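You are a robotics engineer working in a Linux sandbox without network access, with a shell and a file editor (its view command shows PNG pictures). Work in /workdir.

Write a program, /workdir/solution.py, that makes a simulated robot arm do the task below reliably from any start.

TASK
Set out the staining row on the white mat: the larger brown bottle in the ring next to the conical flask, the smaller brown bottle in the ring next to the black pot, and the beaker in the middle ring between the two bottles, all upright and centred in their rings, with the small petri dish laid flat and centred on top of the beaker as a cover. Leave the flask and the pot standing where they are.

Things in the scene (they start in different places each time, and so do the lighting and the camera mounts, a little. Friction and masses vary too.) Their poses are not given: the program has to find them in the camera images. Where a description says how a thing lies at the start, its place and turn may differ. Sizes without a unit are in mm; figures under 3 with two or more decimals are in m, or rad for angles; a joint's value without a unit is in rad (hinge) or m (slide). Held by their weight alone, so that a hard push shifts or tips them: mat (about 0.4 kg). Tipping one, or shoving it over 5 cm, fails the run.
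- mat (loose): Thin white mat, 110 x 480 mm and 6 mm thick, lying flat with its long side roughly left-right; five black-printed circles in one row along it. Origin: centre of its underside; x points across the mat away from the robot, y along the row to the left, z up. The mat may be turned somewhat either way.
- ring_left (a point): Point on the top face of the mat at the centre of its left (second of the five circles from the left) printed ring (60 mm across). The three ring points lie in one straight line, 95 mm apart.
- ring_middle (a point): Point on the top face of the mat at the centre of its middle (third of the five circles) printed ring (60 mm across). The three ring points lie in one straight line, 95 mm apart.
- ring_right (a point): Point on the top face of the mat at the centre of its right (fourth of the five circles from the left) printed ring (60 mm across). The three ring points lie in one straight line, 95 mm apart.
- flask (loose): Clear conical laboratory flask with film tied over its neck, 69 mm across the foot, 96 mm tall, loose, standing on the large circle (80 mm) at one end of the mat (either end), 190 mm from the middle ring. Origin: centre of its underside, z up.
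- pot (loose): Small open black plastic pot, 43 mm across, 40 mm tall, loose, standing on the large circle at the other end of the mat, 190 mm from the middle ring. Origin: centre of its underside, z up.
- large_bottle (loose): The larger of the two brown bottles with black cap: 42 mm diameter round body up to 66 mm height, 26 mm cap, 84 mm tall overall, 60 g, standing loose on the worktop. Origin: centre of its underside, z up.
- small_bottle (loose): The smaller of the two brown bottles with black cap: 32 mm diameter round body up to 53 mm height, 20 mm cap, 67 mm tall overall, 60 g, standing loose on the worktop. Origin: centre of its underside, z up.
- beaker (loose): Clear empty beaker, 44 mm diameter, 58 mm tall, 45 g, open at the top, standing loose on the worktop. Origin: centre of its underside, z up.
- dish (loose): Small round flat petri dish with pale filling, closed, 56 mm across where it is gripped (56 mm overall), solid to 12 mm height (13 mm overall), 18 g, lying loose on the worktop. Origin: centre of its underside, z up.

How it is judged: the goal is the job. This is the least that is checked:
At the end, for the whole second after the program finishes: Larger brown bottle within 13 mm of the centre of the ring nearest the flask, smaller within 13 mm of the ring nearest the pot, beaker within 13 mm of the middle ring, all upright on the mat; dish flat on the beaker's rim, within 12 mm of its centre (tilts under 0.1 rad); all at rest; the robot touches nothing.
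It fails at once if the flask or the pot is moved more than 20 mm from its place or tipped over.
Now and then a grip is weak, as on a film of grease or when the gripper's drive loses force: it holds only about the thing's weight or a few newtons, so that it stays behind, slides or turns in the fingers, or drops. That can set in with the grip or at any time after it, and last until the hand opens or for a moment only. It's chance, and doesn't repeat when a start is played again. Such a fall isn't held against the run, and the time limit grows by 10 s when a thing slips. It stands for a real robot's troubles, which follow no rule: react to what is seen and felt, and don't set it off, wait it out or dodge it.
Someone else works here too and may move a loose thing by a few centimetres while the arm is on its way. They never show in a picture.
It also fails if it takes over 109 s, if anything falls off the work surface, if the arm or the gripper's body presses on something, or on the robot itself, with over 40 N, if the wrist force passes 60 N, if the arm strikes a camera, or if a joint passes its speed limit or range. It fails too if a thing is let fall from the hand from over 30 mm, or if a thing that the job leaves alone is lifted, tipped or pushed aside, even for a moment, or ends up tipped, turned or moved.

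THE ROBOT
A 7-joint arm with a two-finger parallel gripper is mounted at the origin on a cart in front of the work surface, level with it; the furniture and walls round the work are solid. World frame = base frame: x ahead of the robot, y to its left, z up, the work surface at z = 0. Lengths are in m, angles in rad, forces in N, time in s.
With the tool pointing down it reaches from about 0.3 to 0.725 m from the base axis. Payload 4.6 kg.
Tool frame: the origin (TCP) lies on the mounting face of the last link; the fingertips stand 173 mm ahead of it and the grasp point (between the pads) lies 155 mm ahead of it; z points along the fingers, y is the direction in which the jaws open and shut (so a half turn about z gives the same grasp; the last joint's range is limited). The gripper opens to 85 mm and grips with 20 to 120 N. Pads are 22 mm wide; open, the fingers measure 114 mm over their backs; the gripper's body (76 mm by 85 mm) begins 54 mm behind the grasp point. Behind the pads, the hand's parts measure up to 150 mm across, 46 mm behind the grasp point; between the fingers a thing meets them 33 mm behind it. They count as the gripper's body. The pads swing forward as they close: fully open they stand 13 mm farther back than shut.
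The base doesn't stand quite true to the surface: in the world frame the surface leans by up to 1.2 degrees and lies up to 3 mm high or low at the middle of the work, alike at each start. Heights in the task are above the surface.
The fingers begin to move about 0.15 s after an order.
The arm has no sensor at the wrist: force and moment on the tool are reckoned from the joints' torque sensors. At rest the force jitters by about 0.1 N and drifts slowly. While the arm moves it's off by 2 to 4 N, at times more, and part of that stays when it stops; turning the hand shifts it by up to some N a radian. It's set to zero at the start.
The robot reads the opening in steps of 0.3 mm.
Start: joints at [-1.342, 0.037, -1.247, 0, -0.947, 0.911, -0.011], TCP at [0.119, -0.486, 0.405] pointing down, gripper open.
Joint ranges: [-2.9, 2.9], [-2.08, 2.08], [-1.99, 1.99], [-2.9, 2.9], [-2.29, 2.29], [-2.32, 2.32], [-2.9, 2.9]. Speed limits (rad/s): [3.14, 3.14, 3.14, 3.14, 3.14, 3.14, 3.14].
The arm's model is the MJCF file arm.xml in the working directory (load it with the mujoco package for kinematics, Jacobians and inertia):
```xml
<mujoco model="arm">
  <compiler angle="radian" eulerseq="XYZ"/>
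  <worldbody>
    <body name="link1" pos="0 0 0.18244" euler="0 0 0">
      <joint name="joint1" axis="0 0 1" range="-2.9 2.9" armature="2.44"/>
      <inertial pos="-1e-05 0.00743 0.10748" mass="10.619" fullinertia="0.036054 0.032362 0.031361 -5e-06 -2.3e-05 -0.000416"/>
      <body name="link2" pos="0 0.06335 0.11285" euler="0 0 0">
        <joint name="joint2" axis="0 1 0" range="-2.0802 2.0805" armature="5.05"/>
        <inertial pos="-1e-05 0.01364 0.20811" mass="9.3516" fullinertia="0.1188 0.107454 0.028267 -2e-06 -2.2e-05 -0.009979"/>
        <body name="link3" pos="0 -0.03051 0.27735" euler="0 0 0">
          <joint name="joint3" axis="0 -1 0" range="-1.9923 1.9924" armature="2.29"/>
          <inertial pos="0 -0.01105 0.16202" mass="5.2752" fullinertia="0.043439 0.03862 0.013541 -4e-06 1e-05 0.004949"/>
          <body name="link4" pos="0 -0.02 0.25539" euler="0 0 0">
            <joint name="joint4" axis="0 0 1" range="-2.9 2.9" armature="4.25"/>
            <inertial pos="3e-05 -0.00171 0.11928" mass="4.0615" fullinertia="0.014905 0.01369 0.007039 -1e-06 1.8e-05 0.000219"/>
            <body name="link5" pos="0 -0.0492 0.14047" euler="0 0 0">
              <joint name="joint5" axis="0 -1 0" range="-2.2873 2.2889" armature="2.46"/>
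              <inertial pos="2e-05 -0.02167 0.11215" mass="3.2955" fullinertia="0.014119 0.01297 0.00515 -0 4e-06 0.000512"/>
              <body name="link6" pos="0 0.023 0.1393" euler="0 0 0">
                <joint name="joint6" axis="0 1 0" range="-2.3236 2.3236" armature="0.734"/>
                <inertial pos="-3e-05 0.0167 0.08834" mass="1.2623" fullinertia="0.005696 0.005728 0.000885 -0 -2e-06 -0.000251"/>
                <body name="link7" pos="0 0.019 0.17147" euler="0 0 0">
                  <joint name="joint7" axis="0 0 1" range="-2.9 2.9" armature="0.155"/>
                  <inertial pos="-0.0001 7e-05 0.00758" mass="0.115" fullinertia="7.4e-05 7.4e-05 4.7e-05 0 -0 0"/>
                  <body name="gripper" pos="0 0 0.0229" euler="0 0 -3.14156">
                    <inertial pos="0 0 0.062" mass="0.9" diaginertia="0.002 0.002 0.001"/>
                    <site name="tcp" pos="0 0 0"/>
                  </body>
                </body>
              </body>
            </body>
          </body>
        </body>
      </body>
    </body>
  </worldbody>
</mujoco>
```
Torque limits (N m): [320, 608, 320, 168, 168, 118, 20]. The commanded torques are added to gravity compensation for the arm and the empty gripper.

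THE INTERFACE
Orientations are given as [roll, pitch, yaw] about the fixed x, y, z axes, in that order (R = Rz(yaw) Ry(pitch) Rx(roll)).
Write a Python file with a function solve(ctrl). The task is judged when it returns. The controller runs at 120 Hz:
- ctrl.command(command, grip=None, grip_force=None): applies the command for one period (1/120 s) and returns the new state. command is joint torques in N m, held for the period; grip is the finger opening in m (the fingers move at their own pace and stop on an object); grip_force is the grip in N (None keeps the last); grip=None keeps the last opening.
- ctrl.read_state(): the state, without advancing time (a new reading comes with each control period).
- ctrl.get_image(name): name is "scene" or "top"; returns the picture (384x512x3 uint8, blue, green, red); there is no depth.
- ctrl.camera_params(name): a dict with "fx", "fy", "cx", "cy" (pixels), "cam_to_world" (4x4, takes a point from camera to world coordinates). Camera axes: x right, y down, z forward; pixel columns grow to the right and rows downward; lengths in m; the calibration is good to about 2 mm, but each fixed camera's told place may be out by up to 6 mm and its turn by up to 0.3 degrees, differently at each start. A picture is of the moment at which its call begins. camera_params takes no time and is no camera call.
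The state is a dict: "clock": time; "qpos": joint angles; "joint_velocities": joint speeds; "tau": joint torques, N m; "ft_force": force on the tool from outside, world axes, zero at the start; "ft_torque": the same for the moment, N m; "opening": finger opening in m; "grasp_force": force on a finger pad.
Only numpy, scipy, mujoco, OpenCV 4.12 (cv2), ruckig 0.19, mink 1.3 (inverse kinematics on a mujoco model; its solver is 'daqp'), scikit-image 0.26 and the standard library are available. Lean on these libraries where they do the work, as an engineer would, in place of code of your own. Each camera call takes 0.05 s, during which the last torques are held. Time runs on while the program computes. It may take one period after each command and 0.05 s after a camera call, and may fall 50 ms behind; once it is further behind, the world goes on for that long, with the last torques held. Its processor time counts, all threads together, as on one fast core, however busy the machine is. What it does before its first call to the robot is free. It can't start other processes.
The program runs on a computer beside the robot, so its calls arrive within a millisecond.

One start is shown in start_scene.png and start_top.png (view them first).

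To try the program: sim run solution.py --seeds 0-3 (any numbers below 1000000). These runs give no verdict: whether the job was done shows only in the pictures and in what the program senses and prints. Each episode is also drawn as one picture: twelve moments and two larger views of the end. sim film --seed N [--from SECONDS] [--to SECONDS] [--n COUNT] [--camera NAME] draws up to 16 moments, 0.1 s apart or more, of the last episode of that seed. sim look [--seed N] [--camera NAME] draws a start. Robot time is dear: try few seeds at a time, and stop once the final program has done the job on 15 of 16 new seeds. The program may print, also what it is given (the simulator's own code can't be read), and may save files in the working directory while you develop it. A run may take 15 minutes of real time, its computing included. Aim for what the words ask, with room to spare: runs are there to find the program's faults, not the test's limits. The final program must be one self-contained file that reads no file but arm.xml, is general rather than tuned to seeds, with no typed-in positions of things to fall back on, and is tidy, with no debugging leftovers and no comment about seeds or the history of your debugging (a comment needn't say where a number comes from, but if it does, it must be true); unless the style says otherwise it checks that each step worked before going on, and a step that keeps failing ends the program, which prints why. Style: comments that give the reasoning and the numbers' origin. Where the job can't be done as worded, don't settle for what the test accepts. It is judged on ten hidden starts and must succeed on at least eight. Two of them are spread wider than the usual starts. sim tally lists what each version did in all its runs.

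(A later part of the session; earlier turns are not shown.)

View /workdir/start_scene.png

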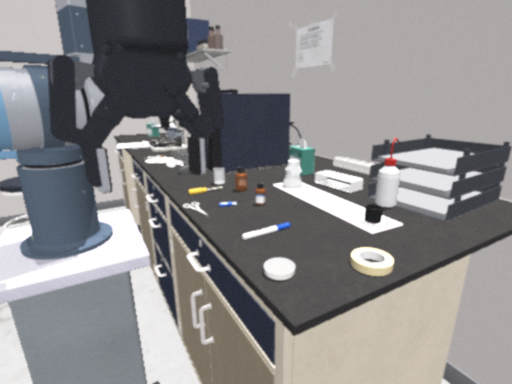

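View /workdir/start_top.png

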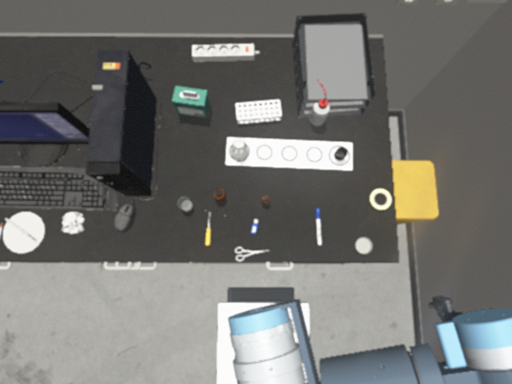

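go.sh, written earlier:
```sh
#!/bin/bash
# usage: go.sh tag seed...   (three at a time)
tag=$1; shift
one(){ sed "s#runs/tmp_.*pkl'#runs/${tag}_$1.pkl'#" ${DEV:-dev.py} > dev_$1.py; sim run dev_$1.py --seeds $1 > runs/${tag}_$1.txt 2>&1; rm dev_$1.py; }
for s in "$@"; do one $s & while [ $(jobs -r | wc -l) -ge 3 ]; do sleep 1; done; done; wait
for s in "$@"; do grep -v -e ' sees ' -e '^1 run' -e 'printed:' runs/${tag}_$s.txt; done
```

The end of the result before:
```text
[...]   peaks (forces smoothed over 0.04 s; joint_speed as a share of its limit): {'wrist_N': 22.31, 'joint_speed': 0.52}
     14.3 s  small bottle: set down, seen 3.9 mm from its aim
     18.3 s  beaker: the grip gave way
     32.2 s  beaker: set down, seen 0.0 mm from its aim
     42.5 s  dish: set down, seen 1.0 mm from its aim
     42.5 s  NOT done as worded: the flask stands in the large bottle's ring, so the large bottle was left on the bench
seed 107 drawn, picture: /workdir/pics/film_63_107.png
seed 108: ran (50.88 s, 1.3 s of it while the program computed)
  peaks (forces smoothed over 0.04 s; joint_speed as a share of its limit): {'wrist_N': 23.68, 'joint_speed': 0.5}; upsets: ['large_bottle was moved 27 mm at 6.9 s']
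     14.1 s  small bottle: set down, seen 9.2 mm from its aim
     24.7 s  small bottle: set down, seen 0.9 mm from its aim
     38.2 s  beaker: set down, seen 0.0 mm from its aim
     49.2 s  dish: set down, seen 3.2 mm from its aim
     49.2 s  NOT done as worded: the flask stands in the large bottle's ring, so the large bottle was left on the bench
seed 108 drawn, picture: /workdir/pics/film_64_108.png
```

```bash
cd /workdir && cat -n solution.py | sed -n 1,430p
```

```bash
cd /workdir && cat -n solution.py | sed -n 430,900p
```

```bash
cd /workdir && cat /tmp/show.py; cat go.sh; cat dev.py; sim tally | tail -30
```

```text
     1	"""Set out the staining row: two bottles and a covered beaker in the rings of the mat.
     2	
     3	The arm hides the bench from the top camera, so the work goes in rounds: stand back and look,
     4	move one thing, stand back and look again. Every look checks what has been done so far.
     5	
     6	All planning is done in the bench frame (z = 0 on the worktop) as the top camera sees it. That
     7	camera's told pose is off by up to about 10 mm at the bench, nearly the whole tolerance, so the
     8	offset is learned from where the bottles turn up after they have been set down.
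     9	"""
    10	from collections import Counter
    11	from dataclasses import dataclass
    12	
    13	import cv2
    14	import mink
    15	import mujoco
    16	import numpy as np
    17	from ruckig import ControlInterface, InputParameter, Ruckig, Trajectory
    18	from scipy import ndimage
    19	from scipy.optimize import least_squares
    20	from scipy.spatial.transform import Rotation
    21	from scipy.special import ndtr
    22	from skimage.feature import peak_local_max
    23	from skimage.graph import route_through_array
    24	
    25	
    26	class Stop(Exception):
    27	    """The job cannot go on; the message says why."""
    28	
    29	
    30	class Retry(Exception):
    31	    """A step did not work: stand back, look again and repeat it."""
    32	
    33	
    34	# ---------------------------------------------------------------- the bench and the things on it
    35	
    36	# The worktop's lean and height are the same at every start. This is the plane through six
    37	# fingertip touches, which all lay within 0.05 mm of it.
    38	BENCH_TO_WORLD = np.eye(4)
    39	BENCH_TO_WORLD[:3, :3] = Rotation.from_rotvec([0.0096, -0.0104, 0]).as_matrix()
    40	BENCH_TO_WORLD[2, 3] = -0.0059
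    41	
    42	# Map of the worktop. It begins 10 mm inside the front and right edges and extends past the arm's reach.
    43	CELL = 0.0025
    44	GRID = np.stack(np.meshgrid(np.arange(0.30, 0.88, CELL), np.arange(-0.46, 0.56, CELL), indexing="ij"), -1)
    45	IN_REACH = np.linalg.norm(GRID, axis=2) < 0.78
    46	NEAR_EDGE = (GRID - GRID[0, 0]).min(2) < 0.05
    47	
    48	MAT_SIZE = np.array([0.110, 0.480])
    49	MAT_TOP = 0.006
    50	RING_PITCH = 0.095
    51	RING_RADIUS = 0.030
    52	
    53	
    54	def unit(angle):
    55	    return np.stack([np.cos(angle), np.sin(angle)], -1)
    56	
    57	
    58	def at_height(xy, z):
    59	    return np.concatenate([xy, np.full(np.shape(xy)[:-1] + (1,), z)], -1)
    60	
    61	
    62	def distance(a, b=0.0):
    63	    return np.linalg.norm(np.subtract(a, b), axis=-1)
    64	
    65	
    66	CIRCLE = unit(np.linspace(0, 2 * np.pi, 24, endpoint=False))
    67	
    68	
    69	@dataclass(frozen=True)
    70	class Kind:
    71	    """The shape of a round thing. Sizes are the task's; shoulders and the flask's film are judged from pictures."""
    72	    name: str
    73	    tiers: tuple  # (radius, top) of the cylinders that enclose it, for keeping clear of it
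    74	    parts: tuple  # convex parts with a shade of their own, each given by circles (radius, height)
    75	    grasp_height: float = 0.0
    76	
    77	    @property
    78	    def radius(self):
    79	        return self.tiers[0][0]
    80	
    81	    @property
    82	    def height(self):
    83	        return self.tiers[-1][1]
    84	
    85	    @property
    86	    def squeeze(self):
    87	        """The opening to ask for when gripping. Should the thing slide out, this still catches a bottle
    88	        by its cap, but does not pinch the beaker's wall."""
    89	        return 2 * self.tiers[-1][0] - 0.012
    90	
    91	
    92	def bottle_kind(name, radius, shoulder, cap_radius, height, grasp_height):
    93	    dome = ((radius, shoulder - 0.4 * radius), (0.85 * radius, shoulder - 0.002), (cap_radius, shoulder))
    94	    parts = (((radius, 0), *dome), dome, ((cap_radius, shoulder), (cap_radius, height)))
    95	    return Kind(name, ((radius, shoulder), (cap_radius, height)), parts, grasp_height)
    96	
    97	
    98	# The tall things are held by the top 25 mm or so of the body: above the centre of mass, so that they
    99	# hang upright in a weak grip, and with their tops clear of the palm (33 mm above the grasp point).
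   100	# At the dish's grasp height the fingertips are 2 mm above the bench.
   101	LARGE = bottle_kind("large bottle", 0.021, 0.066, 0.013, 0.084, 0.058)
   102	SMALL = bottle_kind("small bottle", 0.016, 0.053, 0.010, 0.067, 0.043)
   103	BEAKER = Kind("beaker", ((0.022, 0.058),),
   104	              (((0.022, 0), (0.022, 0.058)), ((0.022, 0.058),), ((0.020, 0.058),), ((0.021, 0.002),)), 0.046)
   105	DISH = Kind("dish", ((0.028, 0.013),), (((0.028, 0), (0.028, 0.013)),), 0.0155)
   106	POT = Kind("pot", ((0.0215, 0.040),), (((0.019, 0), (0.0215, 0.040)),))
   107	FLASK = Kind("flask", ((0.0345, 0.030), (0.029, 0.075), (0.022, 0.096)),
   108	             (((0.0345, 0.003), (0.0345, 0.010), (0.018, 0.080)), ((0.019, 0.096),)))
   109	BOTTLES = (SMALL, LARGE)
   110	RIM_Z = MAT_TOP + BEAKER.height
   111	
   112	
   113	@dataclass
   114	class Thing:
   115	    """A thing standing with the centre of its underside at (xy, z); score is how well it matched a picture."""
   116	    kind: Kind
   117	    xy: np.ndarray
   118	    z: float
   119	    score: float = 0.0
   120	
   121	    def points(self, part=None):
   122	        circles = part or sum(self.kind.parts, ())
   123	        return np.vstack([at_height(self.xy + radius * CIRCLE, self.z + height) for radius, height in circles])
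   124	
   125	
   126	@dataclass
   127	class Mat:
   128	    centre: np.ndarray
   129	    yaw: float
   130	
   131	    def axes(self):
   132	        return unit(self.yaw + np.array([0, np.pi / 2]))
   133	
   134	    def local(self, xy):
   135	        return (xy - self.centre) @ self.axes().T
   136	
   137	    def point(self, local):
   138	        return self.centre + np.asarray(local) @ self.axes()
   139	
   140	    def depth(self, xy):
   141	        """How far inside the mat's edge a point lies; negative outside."""
   142	        margin = MAT_SIZE / 2 - np.abs(self.local(xy))
   143	        return np.minimum(margin[..., 0], margin[..., 1])
   144	
   145	    def floor(self, xy):
   146	        return MAT_TOP if self.depth(xy) > 0 else 0.0
   147	
   148	    def corners(self):
   149	        return at_height(self.point(MAT_SIZE / 2 * [[1, 1], [1, -1], [-1, -1], [-1, 1]]), MAT_TOP)
   150	
   151	
   152	# ---------------------------------------------------------------- seeing
   153	
   154	BLUR = 0.9  # width of an edge in the pictures, in pixels
   155	
   156	
   157	class Camera:
   158	    def __init__(self, params):
   159	        intrinsics = np.array([[params["fx"], 0, params["cx"]], [0, params["fy"], params["cy"]], [0, 0, 1]])
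   160	        bench_to_camera = np.linalg.inv(params["cam_to_world"]) @ BENCH_TO_WORLD
   161	        self.matrix = intrinsics @ bench_to_camera[:3]
   162	        self.position = np.linalg.inv(bench_to_camera)[:3, 3]
   163	        self.grid_pixels = self.project(at_height(GRID, 0))
   164	
   165	    def project(self, points):
   166	        homogeneous = points @ self.matrix[:, :3].T + self.matrix[:, 3]
   167	        return homogeneous[..., :2] / homogeneous[..., 2:]
   168	
   169	    def rectify(self, image):
   170	        return sample(image, self.grid_pixels)
   171	
   172	    def along_ray(self, xy, z, new_z):
   173	        """Where the line of sight through (xy, z) passes at another height."""
   174	        return xy + (self.position[:2] - xy) * (new_z - z) / (self.position[2] - z)
   175	
   176	    def depth(self, points, pixels):
   177	        """How far inside the outline of the points' convex hull the pixels lie; negative outside."""
   178	        hull = cv2.convexHull(self.project(points).astype("f4"))[:, 0].astype(float)
   179	        edges = np.roll(hull, -1, 0) - hull
   180	        normals = edges[:, ::-1] * [-1, 1] / (distance(edges)[:, None] + 1e-9)
   181	        return (pixels @ normals.T - (hull * normals).sum(1)).min(1)
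   182	
   183	    def pixels(self, points, margin):
   184	        """The pixels inside that outline, widened by a margin."""
   185	        outline = self.project(points)
   186	        low, high = np.floor(outline.min(0) - margin), outline.max(0) + margin + 1
   187	        pixels = np.mgrid[low[0]:high[0], low[1]:high[1]].reshape(2, -1).T
   188	        return pixels[self.depth(points, pixels) > -margin]
   189	
   190	    def mask(self, points, margin, shape):
   191	        mask = np.zeros(shape, bool)
   192	        columns, rows = np.clip(self.pixels(points, margin), 0, np.array(shape[::-1]) - 1).astype(int).T
   193	        mask[rows, columns] = True
   194	        return mask
   195	
   196	    def shifted(self, image, pixels, point, shifts):
   197	        """The image at the pixels, once for each shift of the point that they surround."""
   198	        return sample(image, pixels + (self.project(point + shifts) - self.project(point))[:, None])
   199	
   200	
   201	def sample(image, pixels):
   202	    return cv2.remap(image, pixels.astype("f4"), None, cv2.INTER_CUBIC, borderMode=cv2.BORDER_REPLICATE)
   203	
   204	
   205	def redness(picture):
   206	    """About 40 for brown glass, 0 for any grey, and below 0 for yellow."""
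   207	    return picture.astype("f4") @ np.float32([0.4, -1.4, 1.0])
   208	
   209	
   210	def disc(diameter):
   211	    size = int(diameter / CELL) | 1
   212	    return cv2.getStructuringElement(cv2.MORPH_ELLIPSE, (size, size))
   213	
   214	
   215	def square(step, count):
   216	    """Offsets on a square lattice, count steps to each side; the middle entry is zero."""
   217	    return np.mgrid[-count:count + 1, -count:count + 1].reshape(2, -1).T * step
   218	
   219	
   220	def match(camera, image, thing, shifts, bloom=0.0, robust=False):
   221	    """For each shift of the thing, the share of the image's variance round it that its shape explains.
   222	
   223	    The shades of the background and of each part are fitted, so the lighting drops out. The thing must
   224	    stand out upwards in the first channel. Bloom is how many pixels a bright background eats into it.
   225	    """
   226	    pixels = camera.pixels(thing.points(), 3)
   227	    depths = np.column_stack([camera.depth(thing.points(part), pixels) for part in thing.kind.parts])
   228	    outline = ndtr((depths.max(1) - bloom) / BLUR)
   229	    basis = np.column_stack([np.ones(len(pixels)), outline, outline[:, None] * ndtr(depths[:, 1:] / BLUR)])
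   230	    seen = np.atleast_3d(camera.shifted(image, pixels, np.r_[thing.xy, thing.z + thing.kind.height / 2], shifts))
   231	    ridge = np.diag([0] + [0.5] * len(thing.kind.parts))  # parts can coincide when seen from straight above
   232	
   233	    def fit_shades(weight):
   234	        return np.linalg.solve((basis.T * weight) @ basis + ridge, basis.T * weight) @ seen
   235	
   236	    weight = np.ones(len(pixels))
   237	    if robust:  # discount labels and neighbours: whatever the unshifted shape cannot explain
   238	        middle = len(shifts) // 2
   239	        miss = basis @ fit_shades(weight)[middle] - seen[middle]
   240	        weight = 1 / (1 + 4 * (miss ** 2).sum(1) / (seen[middle].var(0).sum() + 1e-3))
   241	    shades = fit_shades(weight)
   242	    drawn = basis @ shades
   243	    spread = (weight @ (seen - (weight @ seen)[:, None] / weight.sum()) ** 2).sum(1)
   244	    score = 1 - ((weight @ (drawn - seen) ** 2).sum(1) + 1e-3) / (spread + 1e-3)
   245	    return score * (drawn[..., 0] @ outline / outline.sum() > shades[:, 0, 0])
   246	
   247	
   248	def fit(camera, image, thing, bloom=0.0):
   249	    """The best match within 16 mm of a guess, to a third of a millimetre."""
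   250	    for shifts, robust in ((square(0.002, 8), False), (square(0.001, 3), True), (square(0.0003, 3), True)):
   251	        best = match(camera, image, thing, at_height(shifts, 0), bloom, robust).argmax()
   252	        thing = Thing(thing.kind, thing.xy + shifts[best], thing.z)
   253	    thing.score = match(camera, image, thing, np.zeros((1, 3)), bloom)[0]
   254	    return thing
   255	
   256	
   257	def find_mat(camera, grey):
   258	    """Search for a bright rectangle with a dark border, then fit it to the edges (the rings can wash out)."""
   259	    bright = (camera.rectify(grey)[::4, ::4] > 150).astype("f4")
   260	    offsets = np.mgrid[-20:21, -27:28].transpose(1, 2, 0) * 4 * CELL
   261	    best, mat = 0.6, None
   262	    for yaw in np.radians(np.arange(-45, 46, 3)):
   263	        depth = Mat(np.zeros(2), yaw).depth(offsets)
   264	        kernel = (depth > 0) * 2.0 - (depth > -0.02)
   265	        score = cv2.filter2D(bright, -1, kernel, borderType=cv2.BORDER_CONSTANT) / (depth > 0).sum()
   266	        if score.max() > best:
   267	            best, mat = score.max(), Mat(GRID[::4, ::4][np.unravel_index(score.argmax(), score.shape)], yaw)
   268	    if mat is None:
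   269	        raise Stop("the mat is not to be seen")
   270	    half = MAT_SIZE / 2
   271	    spots = np.array([(side * half[0], y) for side in (-1, 1) for y in np.linspace(-0.22, 0.22, 30)]
   272	                     + [(x, side * half[1]) for side in (-1, 1) for x in np.linspace(-0.04, 0.04, 12)])
   273	    outward = np.sign(spots) * (np.abs(spots) == half)
   274	    steps = np.linspace(-0.014, 0.014, 29)
   275	    for _ in range(3):
   276	        across = mat.point(spots[:, None] + steps[:, None] * outward[:, None])
   277	        fall = np.clip(-np.diff(sample(grey, camera.project(at_height(across, MAT_TOP)))), 0, None) ** 2
   278	        edge = mat.point(spots + outward * (fall @ (steps[1:] + steps[:-1]) / 2 / (fall.sum(1) + 1e-6))[:, None])
   279	        # The last two unknowns take up the bloom, which makes the mat look about 2 mm larger all round.
   280	        pose = least_squares(
   281	            lambda p: ((Mat(p[:2], p[2]).local(edge) - spots) * outward).sum(1) - np.abs(outward) @ p[3:],
   282	            [*mat.centre, mat.yaw, 0, 0], loss="cauchy", f_scale=0.001, ftol=1e-3).x
   283	        mat = Mat(pose[:2], pose[2])
   284	    return mat
   285	
   286	
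   287	class TopView:
   288	    """One picture from the top camera, and the things to be found in it."""
   289	
   290	    def __init__(self, camera, picture):
   291	        self.camera = camera
   292	        self.picture = picture.astype("f4")
   293	        grey = self.picture @ np.full(3, 1 / 3, "f4")
   294	        self.mat = find_mat(camera, grey)
   295	        self.mat_mask = camera.mask(self.mat.corners(), 2.5, grey.shape)
   296	        inner = camera.mask(self.mat.corners(), -2, grey.shape)
   297	        self.white = float(np.percentile(grey[inner], 80))
   298	        # Glare lightens the bench unevenly, so its shade is taken locally, over 150 mm.
   299	        bench = cv2.medianBlur(np.where(self.mat_mask, np.median(camera.rectify(grey)), grey).astype("u1"), 41)
   300	        self.light = np.clip(grey - bench, 0, None) * ~self.mat_mask  # lighter than the bench
   301	        self.dark = np.clip(self.white - grey, 0, None) * inner  # darker than the mat
   302	        self.red = redness(picture)
   303	
   304	    def pot(self):
   305	        black = np.clip(self.dark - 70, 0, None)  # shadows on the mat are 50 to 100 darker than it, the pot 200
   306	        guesses = [Thing(POT, self.mat.point([0, end * 2 * RING_PITCH]), MAT_TOP) for end in (-1, 1)]
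   307	        guess = max(guesses, key=lambda pot: black[self.camera.mask(pot.points(), 3, black.shape)].sum())
   308	        pot = fit(self.camera, black, guess, bloom=0.5)
   309	        if pot.score < 0.6:
   310	            raise Stop("the pot is not to be seen at either end of the mat")
   311	        return pot
   312	
   313	    def flask(self, pot, side_camera, side_picture):
   314	        """The flask does not always stand on its circle, so it is looked for along its half of the row.
   315	
   316	        From above it is a faint grey cone that a shadow can mimic; from the side it is white, but poorly
   317	        placed in depth. Both views vote, and its own circle gets the benefit of the doubt.
   318	        """
   319	        outward = -np.sign(self.mat.local(pot.xy)[1]) * self.mat.axes()[1]
   320	        cone = np.minimum(cv2.morphologyEx(self.dark, cv2.MORPH_OPEN, np.ones((3, 3))), 40)  # without printed lines
   321	        white = side_picture.min(2).astype("f4")
   322	        nearby = at_height(np.outer(np.linspace(-0.005, 0.005, 11), outward), 0)
   323	        slack = np.mgrid[-4:5, 0:1, -3:4].reshape(3, -1).T * 0.003  # the two cameras disagree by about this much
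   324	        options = []
   325	        for along in np.arange(2 * RING_PITCH, 0.02, -0.01):
   326	            flask = Thing(FLASK, self.mat.centre + along * outward, MAT_TOP)
   327	            above = match(self.camera, cone, flask, nearby)
   328	            aside = match(side_camera, white, flask, slack).max()
   329	            neck = flask.points(((0.029, 0.045), (0.027, 0.070), (0.018, 0.096)))
   330	            filled = (side_camera.shifted(white, side_camera.pixels(neck, -1), neck[0], slack) > 140).mean(1).max()
   331	            score = above.max() + 0.7 * aside + 2 * filled + 0.15 * (not options)
   332	            options.append(Thing(FLASK, flask.xy + nearby[above.argmax(), :2], MAT_TOP, score))
   333	        return max(options, key=lambda option: option.score)
   334	
   335	    def peaks(self, response, count, least):
   336	        cells = peak_local_max(response * IN_REACH, min_distance=10, num_peaks=count, threshold_abs=least,
   337	                               exclude_border=False)
   338	        return [GRID[tuple(cell)] for cell in cells]
   339	
   340	    def bottles(self):
   341	        """The two reddest spots, named in whichever way fits their sizes better."""
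   342	        red = np.maximum(self.camera.rectify(self.red), -5)
   343	        spots = self.peaks(cv2.GaussianBlur(red, (0, 0), 3.5) - cv2.blur(red, (45, 45)), 2, 6)
   344	        if len(spots) < 2:
   345	            raise Stop("the two bottles are not both to be seen")
   346	        feet = [self.camera.along_ray(xy, 0, 0.05) for xy in spots]  # the shoulder is what shows red
   347	        pairs = [[self.bottle(kind, xy) for kind, xy in zip(BOTTLES, order)] for order in (feet, feet[::-1])]
   348	        return max(pairs, key=lambda pair: pair[0].score + pair[1].score)
   349	
   350	    def bottle(self, kind, xy):
   351	        if self.mat.depth(xy) < 0.02:
   352	            return fit(self.camera, self.red, Thing(kind, xy, self.mat.floor(xy)))
   353	        # The mat shows through the glass and bleeds over its edge; redness alone is then off by over 10 mm.
   354	        image = np.dstack([np.clip(self.dark - 70, 0, None), 1.5 * self.red])
   355	        return fit(self.camera, image, Thing(kind, xy, MAT_TOP), bloom=1.0)
   356	
   357	    def glass_on_bench(self):
   358	        """The beaker and the dish, where they are on the bench. They score over 0.9, clutter under 0.65."""
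   359	        blobs = cv2.morphologyEx(self.camera.rectify(self.light), cv2.MORPH_OPEN, disc(0.028))  # wider than a pen
   360	        fits = [max((fit(self.camera, self.light, Thing(kind, xy, 0.0)) for kind in (BEAKER, DISH)),
   361	                    key=lambda thing: thing.score) for xy in self.peaks(cv2.GaussianBlur(blobs, (0, 0), 4), 5, 15)]
   362	        return {thing.kind: thing for thing in sorted(fits, key=lambda thing: thing.score) if thing.score > 0.8}
   363	
   364	    def glass_on_mat(self, guess, earlier, others):
   365	        """The beaker or the dish within 60 mm of a guess, given a picture from before it was there.
   366	
   367	        On white they are fainter than their own shadows. But the beaker's foot and the dish's lid each
   368	        show as a disc of one even shade, a little darker than the mat, inside an outline that has changed
   369	        since the earlier picture. They score over 1.1, a spot without them under 0.7.
   370	        """
   371	        kind = guess.kind
   372	        radius, height = (0.028, 0.007) if kind is DISH else (0.021, 0.002)
   373	        inside = np.vstack([CIRCLE * (radius - 0.006), CIRCLE[::2] * (radius - 0.011), CIRCLE[::4] * radius * 0.3])
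   374	        around = np.vstack([CIRCLE * (radius + 0.002), CIRCLE * (radius + 0.005)])
   375	        changed = np.clip(np.abs(self.picture - earlier).max(2) / 12, 0, 1)
   376	        pixels = self.camera.pixels(guess.points(), 3.5)
   377	        depth = self.camera.depth(guess.points(), pixels)
   378	
   379	        def evidence(centres):
   380	            face, surround = (
   381	                sample(self.picture, self.camera.project(at_height(centres[:, None] + spots, guess.z + height)))
   382	                for spots in (inside, around))
   383	            shade = face.mean(1, keepdims=True)
   384	            uneven, distinct = (np.clip(np.abs(seen - shade).max(2) / 14, 0, 1).mean(1) for seen in (face, surround))
   385	            change = self.camera.shifted(changed, pixels, np.r_[guess.xy, guess.z], at_height(centres - guess.xy, 0))
   386	            possible = np.abs(self.white - shade.mean((1, 2)) - 25) < 20
   387	            for other in others:
   388	                possible &= distance(centres, other.xy) > other.kind.radius + kind.radius - 0.005
   389	            return (possible * (distinct - uneven),
   390	                    possible * (change[:, depth > 0].mean(1) - 0.8 * change[:, depth < -1].mean(1)))
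   391	
   392	        centres = guess.xy + square(0.003, 20)
   393	        score = sum(evidence(centres))
   394	        if score.max() < 0.85:
   395	            return None
   396	        centres = centres[score.argmax()] + square(0.001, 6)
   397	        even_disc, new_outline = evidence(centres)
   398	        # A new shadow pulls the outline aside; the dish's lid is clear enough to do without it.
   399	        best = np.argmax(even_disc if kind is DISH else even_disc + new_outline)
   400	        return Thing(kind, centres[best], guess.z, score.max())
   401	
   402	    def heights(self, things):
   403	        """Height map of everything else. One picture gives no heights, so they are taken on the safe side:
   404	        40 mm for slim clutter, 400 mm for anything bulky. The computer is as dark as the bench, but bluer."""
   405	        blue = cv2.blur(self.picture[..., 0] - self.picture[..., 2], (3, 3))
   406	        other = ((self.light > 20) | (blue > np.median(self.camera.rectify(blue)) + 5)) & ~self.mat_mask
   407	        for thing in things:
   408	            other &= ~self.camera.mask(thing.points(), 2.5, other.shape)
   409	        other = (self.camera.rectify(other.astype("f4")) > 0.5).astype("u1")
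   410	        bulky = cv2.morphologyEx(other, cv2.MORPH_OPEN, disc(0.045)) * ~NEAR_EDGE
   411	        return np.maximum.reduce([other * 0.04, bulky * 0.4, (self.mat.depth(GRID) > 0) * MAT_TOP])
   412	
   413	
   414	def looks_unmoved(camera, before, after, thing, others):
   415	    """Whether the thing is plainly at the same pixels in two pictures. False if it is hidden.
   416	
   417	    The arm's shadow must not count as a change, nor a bright pen nearby as sameness: bottles are compared
   418	    by redness, glass by clipped local contrast. Things left alone correlate above 0.9.
   419	    """
   420	    pixels = camera.pixels(thing.points(), 4)
   421	    whole = len(pixels)
   422	    for other in others:
   423	        if distance(other.xy, camera.position[:2]) < distance(thing.xy, camera.position[:2]):
   424	            pixels = pixels[camera.depth(other.points(), pixels) < -2]
   425	    if len(pixels) < 0.4 * whole:
   426	        return False
   427	
   428	    def pattern(picture, shifts):
   429	        if thing.kind in BOTTLES:
   430	            image = np.maximum(redness(picture), 0)
```

```text
   430	            image = np.maximum(redness(picture), 0)
   431	        else:
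   432	            image = np.log1p(picture[..., 1].astype("f4"))
   433	            image = np.clip(image - cv2.GaussianBlur(image, (0, 0), 2.5), -0.12, 0.12)
   434	        seen = sample(image, pixels + shifts[:, None])
   435	        seen -= seen.mean(1, keepdims=True)
   436	        return seen / (distance(seen)[:, None] + 1e-6)
   437	
   438	    shifts = square(0.5, 6)
   439	    likeness = pattern(after, shifts) @ pattern(before, np.zeros((1, 2)))[0]
   440	    return likeness[len(shifts) // 2] > 0.85 and distance(shifts[likeness.argmax()]) < 0.9
   441	
   442	
   443	# ---------------------------------------------------------------- moving
   444	
   445	DT = 1 / 120
   446	GRASP_POINT = 0.155
   447	FULL_OPENING = 0.085
   448	GRIP_FORCE = 28.0  # ample for 60 g; more would press hard on the bench, as the pads swing forward when they squeeze
   449	HARD_STOP, SOFT_STOP = 3.0, 0.6  # m/s^2
   450	
   451	
   452	def tip_drop(opening):
   453	    """How far the fingertips reach below the grasp point: 18 mm shut and 5 mm fully open, along an arc."""
   454	    return 0.018 - 0.013 * (opening / FULL_OPENING) ** 2.5
   455	
   456	
   457	class Arm:
   458	    """Moves the hand, pointing down. A pose is the grasp point and the direction of the jaws: (x, y, z, yaw)."""
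   459	
   460	    def __init__(self, ctrl):
   461	        self.ctrl = ctrl
   462	        self.model = mujoco.MjModel.from_xml_path("arm.xml")
   463	        self.model.opt.gravity[:] = 0  # the robot compensates for it
   464	        self.data = mujoco.MjData(self.model)
   465	        self.inertia = np.zeros((7, 7))
   466	        self.plan = mink.Configuration(self.model)
   467	        self.hand_task = mink.FrameTask("tcp", "site", 1.0, 1.0)
   468	        # The spare degree of freedom keeps the elbow and wrist near their start posture.
   469	        self.posture_task = mink.PostureTask(self.model, [0, 2e-3, 2e-3, 2e-3, 2e-3, 2e-3, 0])
   470	        self.limits = [mink.ConfigurationLimit(self.model, gain=0.1, min_distance_from_limits=0.04)]
   471	        self.state = ctrl.read_state()
   472	        self.plan.update(self.state["qpos"])
   473	        self.posture_task.set_target(self.state["qpos"])
   474	        self.speeds = np.zeros(7)
   475	        self.integral = np.zeros(7)
   476	        self.opening = FULL_OPENING
   477	        self.offset = np.zeros(2)  # where the top camera sees a point, less where it is
   478	        tool = self.plan.get_transform_frame_to_world("tcp", "site").as_matrix()
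   479	        point = np.linalg.solve(BENCH_TO_WORLD, tool @ [0, 0, GRASP_POINT, 1])
   480	        self.pose = np.r_[point[:3], np.arctan2(tool[1, 1], tool[0, 1])]
   481	
   482	    def set_offset(self, offset):
   483	        self.pose[:2] += offset - self.offset
   484	        self.offset = offset
   485	
   486	    def tool_frame(self, pose):
   487	        frame = np.eye(4)
   488	        frame[:3, :3] = Rotation.from_euler("xz", [np.pi, pose[3] + np.pi / 2]).as_matrix()
   489	        frame[:3, 3] = pose[:3] - np.r_[self.offset, 0] - GRASP_POINT * frame[:3, 2]
   490	        return BENCH_TO_WORLD @ frame
   491	
   492	    def step(self, pose=None):
   493	        """One period of computed-torque control, towards a pose or holding the last."""
   494	        target, speeds = self.plan.q, np.zeros(7)
   495	        if pose is not None:
   496	            self.pose = np.array(pose)
   497	            self.hand_task.set_target(mink.SE3.from_matrix(self.tool_frame(self.pose)))
   498	            speeds = mink.solve_ik(self.plan, [self.hand_task, self.posture_task], DT, "daqp", damping=1e-4,
   499	                                   limits=self.limits)
   500	            self.plan.integrate_inplace(speeds, DT)
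   501	        error = target - self.state["qpos"]
   502	        lag = (speeds + self.speeds) / 2 - self.state["joint_velocities"]
   503	        self.integral = np.clip(self.integral + error * DT, -0.001, 0.001)  # takes out the joints' friction
   504	        rate = 28.0  # rad/s: stiff enough to track within 1.5 mm, and slow beside the control rate
   505	        accel = (np.clip((speeds - self.speeds) / DT, -15, 15)
   506	                 + rate ** 2 * (error + 6 * self.integral) + 1.8 * rate * lag)
   507	        self.speeds = speeds
   508	        self.data.qpos[:], self.data.qvel[:] = self.state["qpos"], speeds
   509	        mujoco.mj_forward(self.model, self.data)
   510	        mujoco.mj_fullM(self.model, self.data, self.inertia)
   511	        self.state = self.ctrl.command(self.inertia @ accel + self.data.qfrc_bias, self.opening, GRIP_FORCE)
   512	
   513	    def wait(self, seconds):
   514	        for _ in range(round(seconds / DT)):
   515	            self.step()
   516	
   517	    def rest(self):
   518	        """Settle and leave no torque on, since the last one is held through pictures and computing."""
   519	        self.wait(0.12)
   520	        self.state = self.ctrl.command(np.zeros(7))
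   521	
   522	    def follow(self, path, speed, accel, alarm=None):
   523	        """Move through the poses with limited jerk. The alarm may return a deceleration to stop with, in
   524	        which case the result is False."""
   525	        path = np.vstack([self.pose, path])
   526	        # Turning the last joint counts as distance, scaled so that it stays below 1.8 rad/s.
   527	        wrist = (path[:, 3] - np.arctan2(path[:, 1], path[:, 0])) * speed / 1.8
   528	        along = np.r_[0, np.cumsum(distance(np.diff(np.column_stack([path[:, :3], wrist]), axis=0)) + 1e-9)]
   529	        order, profile = InputParameter(1), Trajectory(1)
   530	        order.target_position = [along[-1]]
   531	        order.max_velocity, order.max_acceleration, order.max_jerk = [speed], [accel], [10 * accel]
   532	        Ruckig(1).calculate(order, profile)
   533	        self.state = self.ctrl.read_state()
   534	        time, braking = 0.0, 0.0
   535	        while time < profile.duration:
   536	            time += DT
   537	            now = profile.at_time(min(time, profile.duration))
   538	            self.step([np.interp(now[0][0], along, column) for column in path.T])
   539	            if alarm and (wanted := alarm()) > braking:
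   540	                order.current_position, order.current_velocity, order.current_acceleration = now
   541	                order.control_interface = ControlInterface.Velocity
   542	                order.max_acceleration, order.max_jerk = [wanted], [30 * wanted ** 2]
   543	                Ruckig(1).calculate(order, profile)
   544	                time, braking = 0.0, wanted
   545	        return not braking
   546	
   547	    def to_height(self, z, speed=0.3, accel=2.0, alarm=None):
   548	        return self.follow(np.r_[self.pose[:2], z, self.pose[3]], speed, accel, alarm)
   549	
   550	    def swing_to(self, xy, z, yaw):
   551	        """Travel on an arc round the base; a straight line could cut inside the arm's reach."""
   552	        def polar(pose):
   553	            return [np.hypot(*pose[:2]), np.arctan2(pose[1], pose[0]), *pose[2:]]
   554	
   555	        arc = np.linspace(polar(self.pose), polar([*xy, z, yaw]), 300)
   556	        self.follow(np.column_stack([arc[:, :1] * unit(arc[:, 1]), arc[:, 2:]])[1:], 0.7, 1.8)
   557	
   558	    def descend(self, z, speed, alarm=lambda: False):
   559	        """Go down to a height; return False if the hand met something first, or the alarm went.
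   560	
   561	        The force reading wanders by up to 4 N in motion, so contact is a step of 5 N above its recent level.
   562	        """
   563	        forces = [self.ctrl.read_state()["ft_force"][2]]
   564	
   565	        def touching():
   566	            forces.append(self.state["ft_force"][2])
   567	            return HARD_STOP * (forces[-1] - np.median(forces[-40:]) > 5.0 or forces[-1] - forces[0] > 12.0 or alarm())
   568	
   569	        return self.to_height(z, speed, 0.6, touching)
   570	
   571	    def settled_opening(self):
   572	        widths = []
   573	        while len(widths) < 1.2 / DT and (len(widths) < 15 or np.ptp(widths[-15:]) > 0.0004):
   574	            self.step()
   575	            widths.append(self.state["opening"])
   576	        return widths[-1]
   577	
   578	    def move_jaws(self, opening):
   579	        """Open or close, and return the opening at which the fingers stop."""
   580	        self.opening = opening
   581	        self.wait(0.2)  # they start 0.15 s after the order
   582	        return self.settled_opening()
   583	
   584	
   585	# ---------------------------------------------------------------- keeping clear
   586	
   587	def hand_gaps(pose, opening, xy, top):
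   588	    """Horizontal distance from the hand to posts at xy, counting only the parts that come lower than their tops."""
   589	    half = opening / 2
   590	    # From and to along the jaws, half width and lower face of: fingers, links, palm and body.
   591	    boxes = [(half, half + 0.015, 0.012, -tip_drop(opening)), (half, half + 0.033, 0.020, 0.020),
   592	             (0.0, half + 0.033, 0.020, 0.033), (0.0, 0.043, 0.038, 0.054)]
   593	    along, aside = np.abs((xy - pose[:2]) @ unit(pose[3] + np.array([0, np.pi / 2])).T).T
   594	    gap = np.ones(len(xy))
   595	    for inner, outer, half_width, bottom in boxes:
   596	        box = np.hypot(np.maximum(0, np.maximum(inner - along, along - outer)), np.maximum(0, aside - half_width))
   597	        gap = np.where(top > pose[2] + bottom - 0.004, np.minimum(gap, box), gap)
   598	    return gap
   599	
   600	
   601	def clearance(pose, opening, things, held=None):
   602	    """Least gap from the hand, and the kind of thing it holds, to the things."""
   603	    x, y, radius, top = np.array([(*t.xy, radius, t.z + top) for t in things for radius, top in t.kind.tiers]).T
   604	    xy = np.column_stack([x, y])
   605	    gap = hand_gaps(pose, opening, xy, top)
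   606	    if held:
   607	        beside = top > pose[2] - held.grasp_height - 0.004
   608	        gap = np.where(beside, np.minimum(gap, distance(xy, pose[:2]) - held.radius), gap)
   609	    return (gap - radius).min()
   610	
   611	
   612	def best_yaw(point, opening, things, heights, preferred):
   613	    """The jaws' direction at a grasp point that keeps best clear of things and clutter, and the gap it leaves."""
   614	    near = (heights > 0) & (distance(GRID, point[:2]) < 0.11)
   615	    options = []
   616	    for turn in np.radians(np.arange(-90, 90, 7.5)):
   617	        pose = np.r_[point, preferred + turn]
   618	        room = clearance(pose, opening, things)
   619	        crowding = (np.clip(1 - hand_gaps(pose, opening, GRID[near], heights[near]) / 0.016, 0, 1) ** 2).sum()
   620	        options.append((crowding + 300 * max(0, 1 - room / 0.025) ** 2 + 1.5 * turn ** 2, pose[3], room))
   621	    _, yaw, room = min(options)
   622	    last_joint = np.arctan2(point[1], point[0]) - np.pi / 2 - yaw
   623	    if abs(last_joint) > 2.3:  # its range is 2.9, and half a turn gives the same grasp
   624	        yaw += np.pi * np.round(last_joint / np.pi)
   625	    return yaw, room
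   626	
   627	
   628	def route(start, goal, held, things, heights):
   629	    """A smooth line for carrying low, and for each point of it whether the thing could be put down there.
   630	
   631	    It goes round tall things, with extra room for those on the bench, which someone may shift. So that
   632	    a drop does no harm, it also shuns the clutter and the bench's edges.
   633	    """
   634	    grid, heights, cell = GRID[::2, ::2], heights[::2, ::2], 2 * CELL
   635	    to_tall, to_any = (ndimage.distance_transform_edt(heights <= limit) * cell for limit in (0.1, MAT_TOP))
   636	    for thing in things:
   637	        gap = distance(grid, thing.xy) - thing.kind.radius
   638	        to_any = np.minimum(to_any, gap)
   639	        if thing.kind is not DISH:
   640	            to_tall = np.minimum(to_tall, gap + (0.025 if thing.z > 0 else 0))
   641	    spare = to_any - held.radius
   642	    cost = (1 + 60 * np.clip(1 - to_tall / 0.095, 0, None) ** 3 + 3 * np.clip(1 - spare / 0.015, 0, 1)
   643	            + 10 * NEAR_EDGE[::2, ::2] + 100 * ~IN_REACH[::2, ::2])
   644	    ends = [tuple(np.maximum(np.round((xy - grid[0, 0]) / cell).astype(int), 0)) for xy in (start, goal)]
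   645	    cells, _ = route_through_array(cost, *ends, geometric=True)
   646	    line = np.vstack([start, grid[tuple(np.transpose(cells))][1:-1], goal])
   647	    fine = np.linspace(0, len(line) - 1, 10 * len(line))
   648	    line = np.column_stack([np.interp(fine, range(len(line)), column) for column in line.T])
   649	    padded = np.pad(line, ((120, 120), (0, 0)), mode="reflect", reflect_type="odd")  # keeps the ends in place
   650	    line = ndimage.gaussian_filter1d(padded, 30, axis=0)[120:-120]
   651	    return line, ndimage.map_coordinates(spare, (line - grid[0, 0]).T / cell, order=1) > 0.015
   652	
   653	
   654	# ---------------------------------------------------------------- the job
   655	
   656	# The small bottle goes first, before the camera's offset is known: its ring has the most room round it.
   657	ORDER = (SMALL, LARGE, BEAKER, DISH)
   658	PARK = (0.19, -0.34), 0.26, -2.6  # beside the bench, where the arm hides none of it from either camera
   659	TRAVEL_Z = 0.145  # the fingertips pass 25 mm above the flask
   660	# Things are carried with their undersides this high. It is little enough that a dropped thing tends to stay
   661	# upright, yet one that slides down leaves the pads, which shows in the opening, before it can drag on the mat.
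   662	CARRY_GAP = 0.036
   663	FLASK_GAP = 0.003  # least gap left between the flask and its neighbour
   664	# Bottles are located to about 2 mm, and are set down again if off by more than the fine tolerance, time
   665	# permitting. Glass on the white mat is located to about 5 mm only.
   666	FINE_TOLERANCE, TOLERANCE = 0.004, 0.008
   667	TIME_LIMIT, ROUND_TIME = 109.0, 14.0
   668	MAX_TRIES = 5
   669	OFFSET_VARIANCE = 0.005 ** 2 * np.eye(2)  # 6 mm and 0.3 degrees at 1.35 m, taken as the limits of the error
   670	
   671	
   672	class Job:
   673	    def __init__(self, ctrl):
   674	        self.ctrl = ctrl
   675	        self.arm = Arm(ctrl)
   676	        self.cameras = [Camera(ctrl.camera_params(name)) for name in ("top", "scene")]
   677	        self.pictures = self.mat = self.heights = None  # from the last look
   678	        self.things = {}
   679	        self.earlier = {}  # for the beaker and the dish, the last top picture with it on the bench
   680	        self.felt = None  # the thing just set down, if it was felt to stand at the right height
   681	        self.doubted = False  # whether the last approach was broken off for another look
   682	        self.offset_variance = OFFSET_VARIANCE
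   683	        self.accepted = set()
   684	        self.tries = Counter()
   685	
   686	    def say(self, text):
   687	        print(f"{self.arm.state['clock']:5.1f} s  {text}")
   688	
   689	    def others(self, *kinds):
   690	        return [thing for thing in self.things.values() if thing.kind not in kinds]
   691	
   692	    # ------------------------------------------------------------ looking
   693	
   694	    def take_pictures(self):
   695	        self.arm.rest()
   696	        return self.ctrl.get_image("top"), self.ctrl.get_image("scene")
   697	
   698	    def look(self):
   699	        self.pictures = self.take_pictures()
   700	        view = TopView(self.cameras[0], self.pictures[0])
   701	        self.mat = view.mat
   702	        if not self.things:
   703	            self.things[POT] = view.pot()
   704	            self.things[FLASK] = view.flask(self.things[POT], self.cameras[1], self.pictures[1])
   705	        self.things.update({bottle.kind: bottle for bottle in view.bottles()})
   706	        on_bench = view.glass_on_bench()
   707	        for kind in (DISH, BEAKER):
   708	            if kind in on_bench:
   709	                self.things[kind], self.earlier[kind] = on_bench[kind], view.picture
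   710	            elif kind not in self.things:
   711	                raise Stop(f"the {kind.name} is not to be seen")
   712	            elif kind is DISH or self.things[DISH].z < RIM_Z:  # a covered beaker is hidden
   713	                self.things[kind] = self.find_on_mat(view, kind)
   714	        self.felt = None
   715	        self.heights = view.heights(self.things.values())
   716	
   717	    def find_on_mat(self, view, kind):
   718	        last = self.things[kind]
   719	        seen = view.glass_on_mat(last, self.earlier[kind], self.others(BEAKER, DISH))
   720	        if seen is None:
   721	            if kind is not self.felt and kind not in self.accepted:
   722	                raise Stop(f"the {kind.name} is no longer to be seen standing; it may have tipped over")
   723	            return last
   724	        if kind is BEAKER:  # the arm knows where it left it better than the camera can tell
   725	            return last if distance(seen.xy, last.xy) < TOLERANCE else Thing(kind, seen.xy, self.mat.floor(seen.xy))
   726	        on_rim, on_mat = (view.camera.along_ray(seen.xy, seen.z, z) for z in (RIM_Z, MAT_TOP))
   727	        if distance(on_rim, self.things[BEAKER].xy) < BEAKER.radius:
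   728	            return Thing(DISH, on_rim, RIM_Z)
   729	        return Thing(DISH, on_mat, self.mat.floor(on_mat))
   730	
   731	    def nothing_moved(self, kind):
   732	        """With the hand over a thing: does one camera or the other see it, and all on the bench, where they were?"""
   733	        views = list(zip(self.cameras, self.pictures, self.take_pictures()))
   734	        return all(any(looks_unmoved(*view, thing, self.others(thing.kind)) for view in views)
   735	                   for thing in self.things.values() if thing.kind is kind or thing.z == 0)
   736	
   737	    def calibrate(self, pick_yaw, place_yaw, miss):
   738	        """Learn the top camera's offset from how far a bottle is seen from where it was meant to be put.
   739	
   740	        The jaws centre a thing along their direction, but across it the error in the offset stays in the
   741	        hand and turns with it. So miss = (I - across_at_place across_at_pick') (true - assumed offset),
   742	        which is one step of a Kalman filter.
   743	        """
   744	        gain = np.eye(2) - np.outer(unit(place_yaw + np.pi / 2), unit(pick_yaw + np.pi / 2))
   745	        expected = gain @ self.offset_variance @ gain.T + 0.0015 ** 2 * np.eye(2)
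   746	        if miss @ np.linalg.solve(expected, miss) > 3.5 ** 2:  # too far out to be the camera's doing
   747	            self.offset_variance = OFFSET_VARIANCE
   748	            return
   749	        blend = self.offset_variance @ gain.T @ np.linalg.inv(expected)
   750	        self.arm.set_offset(self.arm.offset + blend @ miss)
   751	        # The offset differs by a millimetre or so from one part of the bench to another.
   752	        self.offset_variance = (np.eye(2) - blend @ gain) @ self.offset_variance + 0.0007 ** 2 * np.eye(2)
   753	
   754	    # ------------------------------------------------------------ deciding
   755	
   756	    def ring(self, kind):
   757	        flask_side = np.sign(self.mat.local(self.things[FLASK].xy)[1])
   758	        return self.mat.point([0, {LARGE: 1, BEAKER: 0, SMALL: -1}[kind] * flask_side * RING_PITCH])
   759	
   760	    def goal(self, kind):
   761	        """Where the thing belongs, giving way to the flask if need be; None if the flask takes up its ring."""
   762	        if kind is DISH:
   763	            return self.goal(BEAKER) and Thing(DISH, self.things[BEAKER].xy, RIM_Z)
   764	        ring, flask = self.ring(kind), self.things[FLASK].xy
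   765	        overlap = max(0, FLASK.radius + FLASK_GAP + kind.radius - distance(ring, flask))
   766	        if overlap > RING_RADIUS / 2:
   767	            return None
   768	        return Thing(kind, ring + overlap * (ring - flask) / distance(ring, flask), MAT_TOP)
   769	
   770	    def in_place(self, kind):
   771	        thing, goal = self.things[kind], self.goal(kind)
   772	        rounds_left = len(ORDER) - len(self.accepted) + 2  # two in hand for mishaps
   773	        can_refine = (kind in BOTTLES and kind not in self.accepted and self.tries[kind] < 4
   774	                      and self.arm.state["clock"] + rounds_left * ROUND_TIME < TIME_LIMIT)
   775	        return thing.z == goal.z and distance(thing.xy, goal.xy) < (FINE_TOLERANCE if can_refine else TOLERANCE)
   776	
   777	    def plan_grasp(self, kind):
   778	        """The opening and yaw to come down with, and the gap that leaves to the neighbours."""
   779	        thing = self.things[kind]
   780	        # The dish is the one thing for which the fingers go down among the clutter, so they open less.
   781	        opening = 2 * kind.radius + (0.020 if kind is DISH else 0.036)
   782	        # Things are set down with the jaws across the mat. While the camera's offset is unknown, a bottle
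   783	        # is picked up with them along it, since a quarter turn shows both of the offset's components.
   784	        learning = kind in BOTTLES and self.offset_variance.max() > 0.003 ** 2
   785	        preferred = self.mat.yaw - (np.pi / 2 if learning else np.pi)
   786	        point = np.r_[thing.xy, thing.z + kind.grasp_height]
   787	        others = self.others(kind, BEAKER) if thing.z == RIM_Z else self.others(kind)
   788	        return opening, *best_yaw(point, opening, others, self.heights, preferred)
   789	
   790	    def next_task(self):
   791	        """The next kind to move, with its grasp, or None when there is nothing left that can be done."""
   792	        wanted = [kind for kind in ORDER if self.goal(kind)]
   793	        self.accepted = {kind for kind in wanted if self.in_place(kind)}
   794	        to_do = [kind for kind in wanted if kind not in self.accepted]
   795	        for kind in to_do:
   796	            if self.tries[kind] >= MAX_TRIES:
   797	                raise Stop(f"the {kind.name} is not in its place after {MAX_TRIES} tries")
   798	            opening, yaw, room = self.plan_grasp(kind)
   799	            if room > 0.002 and not (kind is DISH and BEAKER in to_do):
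   800	                return kind, opening, yaw
   801	        if to_do:
   802	            raise Stop(f"there is no room for the fingers round the {to_do[0].name}")
   803	        return None
   804	
   805	    # ------------------------------------------------------------ handling
   806	
   807	    def approach(self, kind, opening, yaw):
   808	        """Bring the open fingers down round the thing, with a last look from just above it."""
   809	        arm, thing = self.arm, self.things[kind]
   810	        arm.opening = opening
   811	        arm.swing_to(thing.xy, TRAVEL_Z, yaw)
   812	        tips_at_top = thing.z + kind.height + tip_drop(opening)
   813	        arm.to_height(tips_at_top + 0.03)
   814	        # A doubt that comes again straight after a fresh look only means that the hand is in the way.
   815	        self.doubted = not self.doubted and not self.nothing_moved(kind)
   816	        if self.doubted:
   817	            raise Retry("something may have been moved")
   818	        arm.to_height(tips_at_top + 0.006)
   819	        if not arm.descend(thing.z + kind.grasp_height, 0.04):
   820	            raise Retry("a finger came down on something")
   821	
   822	    def grip(self, kind):
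   823	        # A good grip reads 1 to 3 mm less than the thing's width, as the pads give.
   824	        width = self.arm.move_jaws(kind.squeeze)
   825	        if abs(width - 2 * kind.radius + 0.002) > 0.003:
   826	            self.arm.move_jaws(2 * kind.radius + 0.022)
   827	            raise Retry(f"the fingers closed to {1000 * width:.0f} mm")
   828	
   829	    def carry(self, kind, goal):
   830	        """Lift the thing and take it to above its goal; return False if the grip gave way before that."""
   831	        arm, others = self.arm, self.others(kind)
   832	        width, start = arm.state["opening"], arm.pose.copy()
   833	        end_z = goal.z + kind.grasp_height
   834	        arm.rest()
   835	        across = self.mat.yaw + np.pi * np.round((start[3] - self.mat.yaw) / np.pi)
   836	        yaw, _ = best_yaw(np.r_[goal.xy, end_z], width + 0.022, others, self.heights, across)
   837	        line, free = route(start[:2], goal.xy, kind, self.others(kind, BEAKER if kind is DISH else kind), self.heights)
   838	        free = (free & (self.mat.depth(line) < -kind.radius - 0.015)) | (distance(line, start[:2]) < 0.003)
   839	        # Only the dish has to climb. It does so late, but is up before the fingers reach the beaker.
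   840	        low = kind.grasp_height + CARRY_GAP
   841	        high = max(low, end_z + 0.018)
   842	        climb = np.clip((0.19 - distance(line, goal.xy)) / 0.11, 0, 1)
   843	        path = np.column_stack([line, low + (high - low) * climb ** 2 * (3 - 2 * climb),
   844	                                np.linspace(start[3], yaw, len(line))])
   845	        if min(clearance(pose, width, others, kind) for pose in path[::len(path) // 80 + 1]) < 0.002:
   846	            path[:, 2] = kind.grasp_height + MAT_TOP + FLASK.height + 0.012  # no way round, so go over
   847	
   848	        def giving_way():
   849	            # Once the thing is out of the pads, stop at once. A weak grip is carried on to a spot where the
   850	            # thing can be put down, and stopped softly: a jolt would set it spinning as it slides out.
   851	            if self.has_slipped(width):
   852	                return HARD_STOP
   853	            weak = arm.state["grasp_force"] < 0.4 * GRIP_FORCE
   854	            return SOFT_STOP * (weak and free[distance(line, arm.pose[:2]).argmin()])
   855	
   856	        return arm.to_height(path[0, 2], 0.12, 0.6, giving_way) and arm.follow(path, 0.13, 0.5, giving_way)
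   857	
   858	    def has_slipped(self, width):
   859	        return abs(self.arm.state["opening"] - width) > 0.003
   860	
   861	    def put_down(self, kind, z, width):
   862	        """Lower whatever is still in the hand until it stands, and only then let go."""
   863	        arm, end_z = self.arm, z + kind.grasp_height
   864	        self.things[kind] = Thing(kind, arm.pose[:2].copy(), z)
   865	        for _ in range(2):  # once more if it slides on the way, as the fingers may catch a bottle by its cap
   866	            held = arm.settled_opening()
   867	            if held < kind.squeeze + 0.002:
   868	                raise Retry("it fell from the fingers")
   869	            # It may hang lower than it was gripped, so contact is watched for all the way. Met at
   870	            # 12 mm/s, the bench pushes back with about 10 N.
   871	            for stage_z, speed in ((end_z + 0.004, 0.035), (end_z - 0.004, 0.012)):
   872	                if not arm.descend(stage_z, speed, lambda: self.has_slipped(held)):
   873	                    break
   874	            if not self.has_slipped(held):
   875	                break
   876	        slipped = self.has_slipped(width)
   877	        if not slipped and arm.pose[2] < end_z + 0.008:
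   878	            self.felt = kind
   879	        arm.to_height(arm.pose[2] + 0.0003)  # takes the load off
   880	        arm.move_jaws(2 * kind.radius + 0.022)
   881	        if slipped:
   882	            raise Retry("it slid in the fingers")
   883	
   884	    def transfer(self, kind, opening, yaw):
   885	        """Take one thing to its goal; return where it was aimed and the yaws it was picked and placed with."""
   886	        arm, goal = self.arm, self.goal(kind)
   887	        self.approach(kind, opening, yaw)
   888	        for _ in range(3):
   889	            self.grip(kind)
   890	            width = arm.state["opening"]
   891	            if self.carry(kind, goal):
   892	                self.put_down(kind, goal.z, width)
   893	                return goal.xy, yaw, arm.pose[3]
   894	            self.say(f"{kind.name}: the grip gave way")
   895	            start = self.things[kind]
   896	            floor = start.z if distance(start.xy, arm.pose[:2]) < 0.01 else self.mat.floor(arm.pose[:2])
   897	            self.put_down(kind, floor, width)
   898	            if self.felt is not kind:
   899	                break
   900	            arm.to_height(floor + kind.grasp_height)  # it stands between the fingers, so grip afresh
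```

```text
import sys,pickle; sys.path.insert(0,'/workdir')
from solution import *
rows=[]
for f,idx in [a.split(':') for a in sys.argv[1:]]:
    d=pickle.load(open(f'runs/{f}.pkl','rb')); cam=Camera(d['top_p']); sc=Camera(d['scene_p'])
    tops=[i for i,x in enumerate(d['ims']) if x[1]=='top']
    for k in map(int,idx.split(',')):
        t,_,im=d['ims'][tops[k]]; s=d['ims'][tops[k]+1][2]
        m=TopView(cam,im).mat
        c=cam.project(np.r_[m.centre,0.02]).astype(int); c2=sc.project(np.r_[m.centre,0.03]).astype(int)
        a=cv2.resize(im[c[1]-28:c[1]+28,c[0]-72:c[0]+72],None,fx=7,fy=7,interpolation=cv2.INTER_CUBIC)
        b=cv2.resize(s[c2[1]-28:c2[1]+28,c2[0]-60:c2[0]+60],None,fx=7,fy=7,interpolation=cv2.INTER_CUBIC)
        cv2.putText(a,f'{f} {t:.1f}',(5,20),0,.7,(0,255,255),2); rows.append(np.hstack([a,b]))
cv2.imwrite('/tmp/a.png',np.vstack(rows))
#!/bin/bash
# usage: go.sh tag seed...   (three at a time)
tag=$1; shift
one(){ sed "s#runs/tmp_.*pkl'#runs/${tag}_$1.pkl'#" ${DEV:-dev.py} > dev_$1.py; sim run dev_$1.py --seeds $1 > runs/${tag}_$1.txt 2>&1; rm dev_$1.py; }
for s in "$@"; do one $s & while [ $(jobs -r | wc -l) -ge 3 ]; do sleep 1; done; done; wait
for s in "$@"; do grep -v -e ' sees ' -e '^1 run' -e 'printed:' runs/${tag}_$s.txt; done
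import sys, pickle, time, traceback, os
sys.path.insert(0,'/workdir')
import numpy as np, solution
INJECT=0
class Rec:
    def __init__(s,c): s.c=c; s.ims=[]; s.log=[]; s.drop=None; s.st=None
    def command(s,tau,grip=None,grip_force=None):
        if s.drop and s.drop[0]<=s.st['clock']<s.drop[0]+.27 and grip is not None and grip<s.drop[1]-.004: grip=s.drop[1]+min(1,(s.st['clock']-s.drop[0])/.17)*.0019
        s.st=st=s.c.command(tau,grip,grip_force)
        s.log.append(np.r_[st['clock'],st['qpos'],st['ft_force'],st['ft_torque'],st['opening'],st['grasp_force'],-1 if grip is None else grip]); return st
    def read_state(s): return s.c.read_state()
    def camera_params(s,n): return s.c.camera_params(n)
    def get_image(s,n):
        t=s.c.read_state()['clock']; i=s.c.get_image(n); s.ims.append((t,n,i)); return i
J=solution.Job
look0,carry0,cal0,put0=J.look,J.carry,J.calibrate,J.put_down
def look(s):
    look0(s); s.say('sees '+'; '.join(f"{t.kind.name} {np.round(t.xy*1000,1)} z{t.z*1000:.0f} {t.score:.2f}" for t in s.things.values()))
def cal(s,*a): cal0(s,*a); s.say(f'   offset {np.round(s.arm.offset*1000,1)}')
done=set(); rng=np.random.default_rng()
def carry(s,kind,goal):
    if INJECT and kind not in done and rng.random()<INJECT:
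        done.add(kind); T=1.2+np.linalg.norm(goal.xy-s.arm.pose[:2])/.15
        s.ctrl.drop=(s.arm.state['clock']+rng.uniform(.6,T),s.arm.state['opening']); s.say(f'   INJECT {kind.name} at {s.ctrl.drop[0]:.2f}')
    return carry0(s,kind,goal)
J.look,J.carry,J.calibrate=look,carry,cal
def solve(ctrl):
    r=Rec(ctrl)
    try: solution.solve(r)
    except Exception: traceback.print_exc(file=sys.stdout)
    pickle.dump(dict(ims=r.ims,log=np.array(r.log),top_p=ctrl.camera_params('top'),scene_p=ctrl.camera_params('scene')),open(f'runs/tmp_.pkl','wb'))
versions 1-22: 52 runs
version 23, dev_12.py: 1 runs, on seeds 12; peak wrist force 21 N, highest fall 18 mm, largest shift of a thing to be left alone 0 mm
version 24, dev_8.py: 1 runs, on seeds 8; peak wrist force 24 N, highest fall 16 mm, largest shift of a thing to be left alone 0 mm
version 25, dev_9.py: 1 runs, on seeds 9; peak wrist force 26 N, highest fall 22 mm, largest shift of a thing to be left alone 0 mm
version 26, dev_101.py: 1 runs, on seeds 101; peak wrist force 27 N, highest fall 0 mm, largest shift of a thing to be left alone 0 mm
version 27, dev_102.py: 1 runs, on seeds 102; peak wrist force 27 N, highest fall 0 mm, largest shift of a thing to be left alone 0 mm
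version 28, dev_100.py: 1 runs, on seeds 100; peak wrist force 23 N, highest fall 0 mm, largest shift of a thing to be left alone 0 mm
version 29, dev_103.py: 1 runs, on seeds 103; peak wrist force 24 N, highest fall 0 mm, largest shift of a thing to be left alone 0 mm
version 30, dev_104.py: 1 runs, on seeds 104; peak wrist force 26 N, highest fall 0 mm, largest shift of a thing to be left alone 0 mm
version 31, dev_105.py: 1 runs, on seeds 105; peak wrist force 25 N, highest fall 0 mm, largest shift of a thing to be left alone 0 mm
version 32, dev_107.py: 1 runs, on seeds 107; peak wrist force 22 N, highest fall 0 mm, largest shift of a thing to be left alone 0 mm
version 33, dev_106.py: 1 runs, on seeds 106; peak wrist force 24 N, highest fall 0 mm, largest shift of a thing to be left alone 0 mm
version 34, dev_108.py: 1 runs, on seeds 108; peak wrist force 24 N, highest fall 0 mm, largest shift of a thing to be left alone 0 mm
The program as it stands hasn't run.
```

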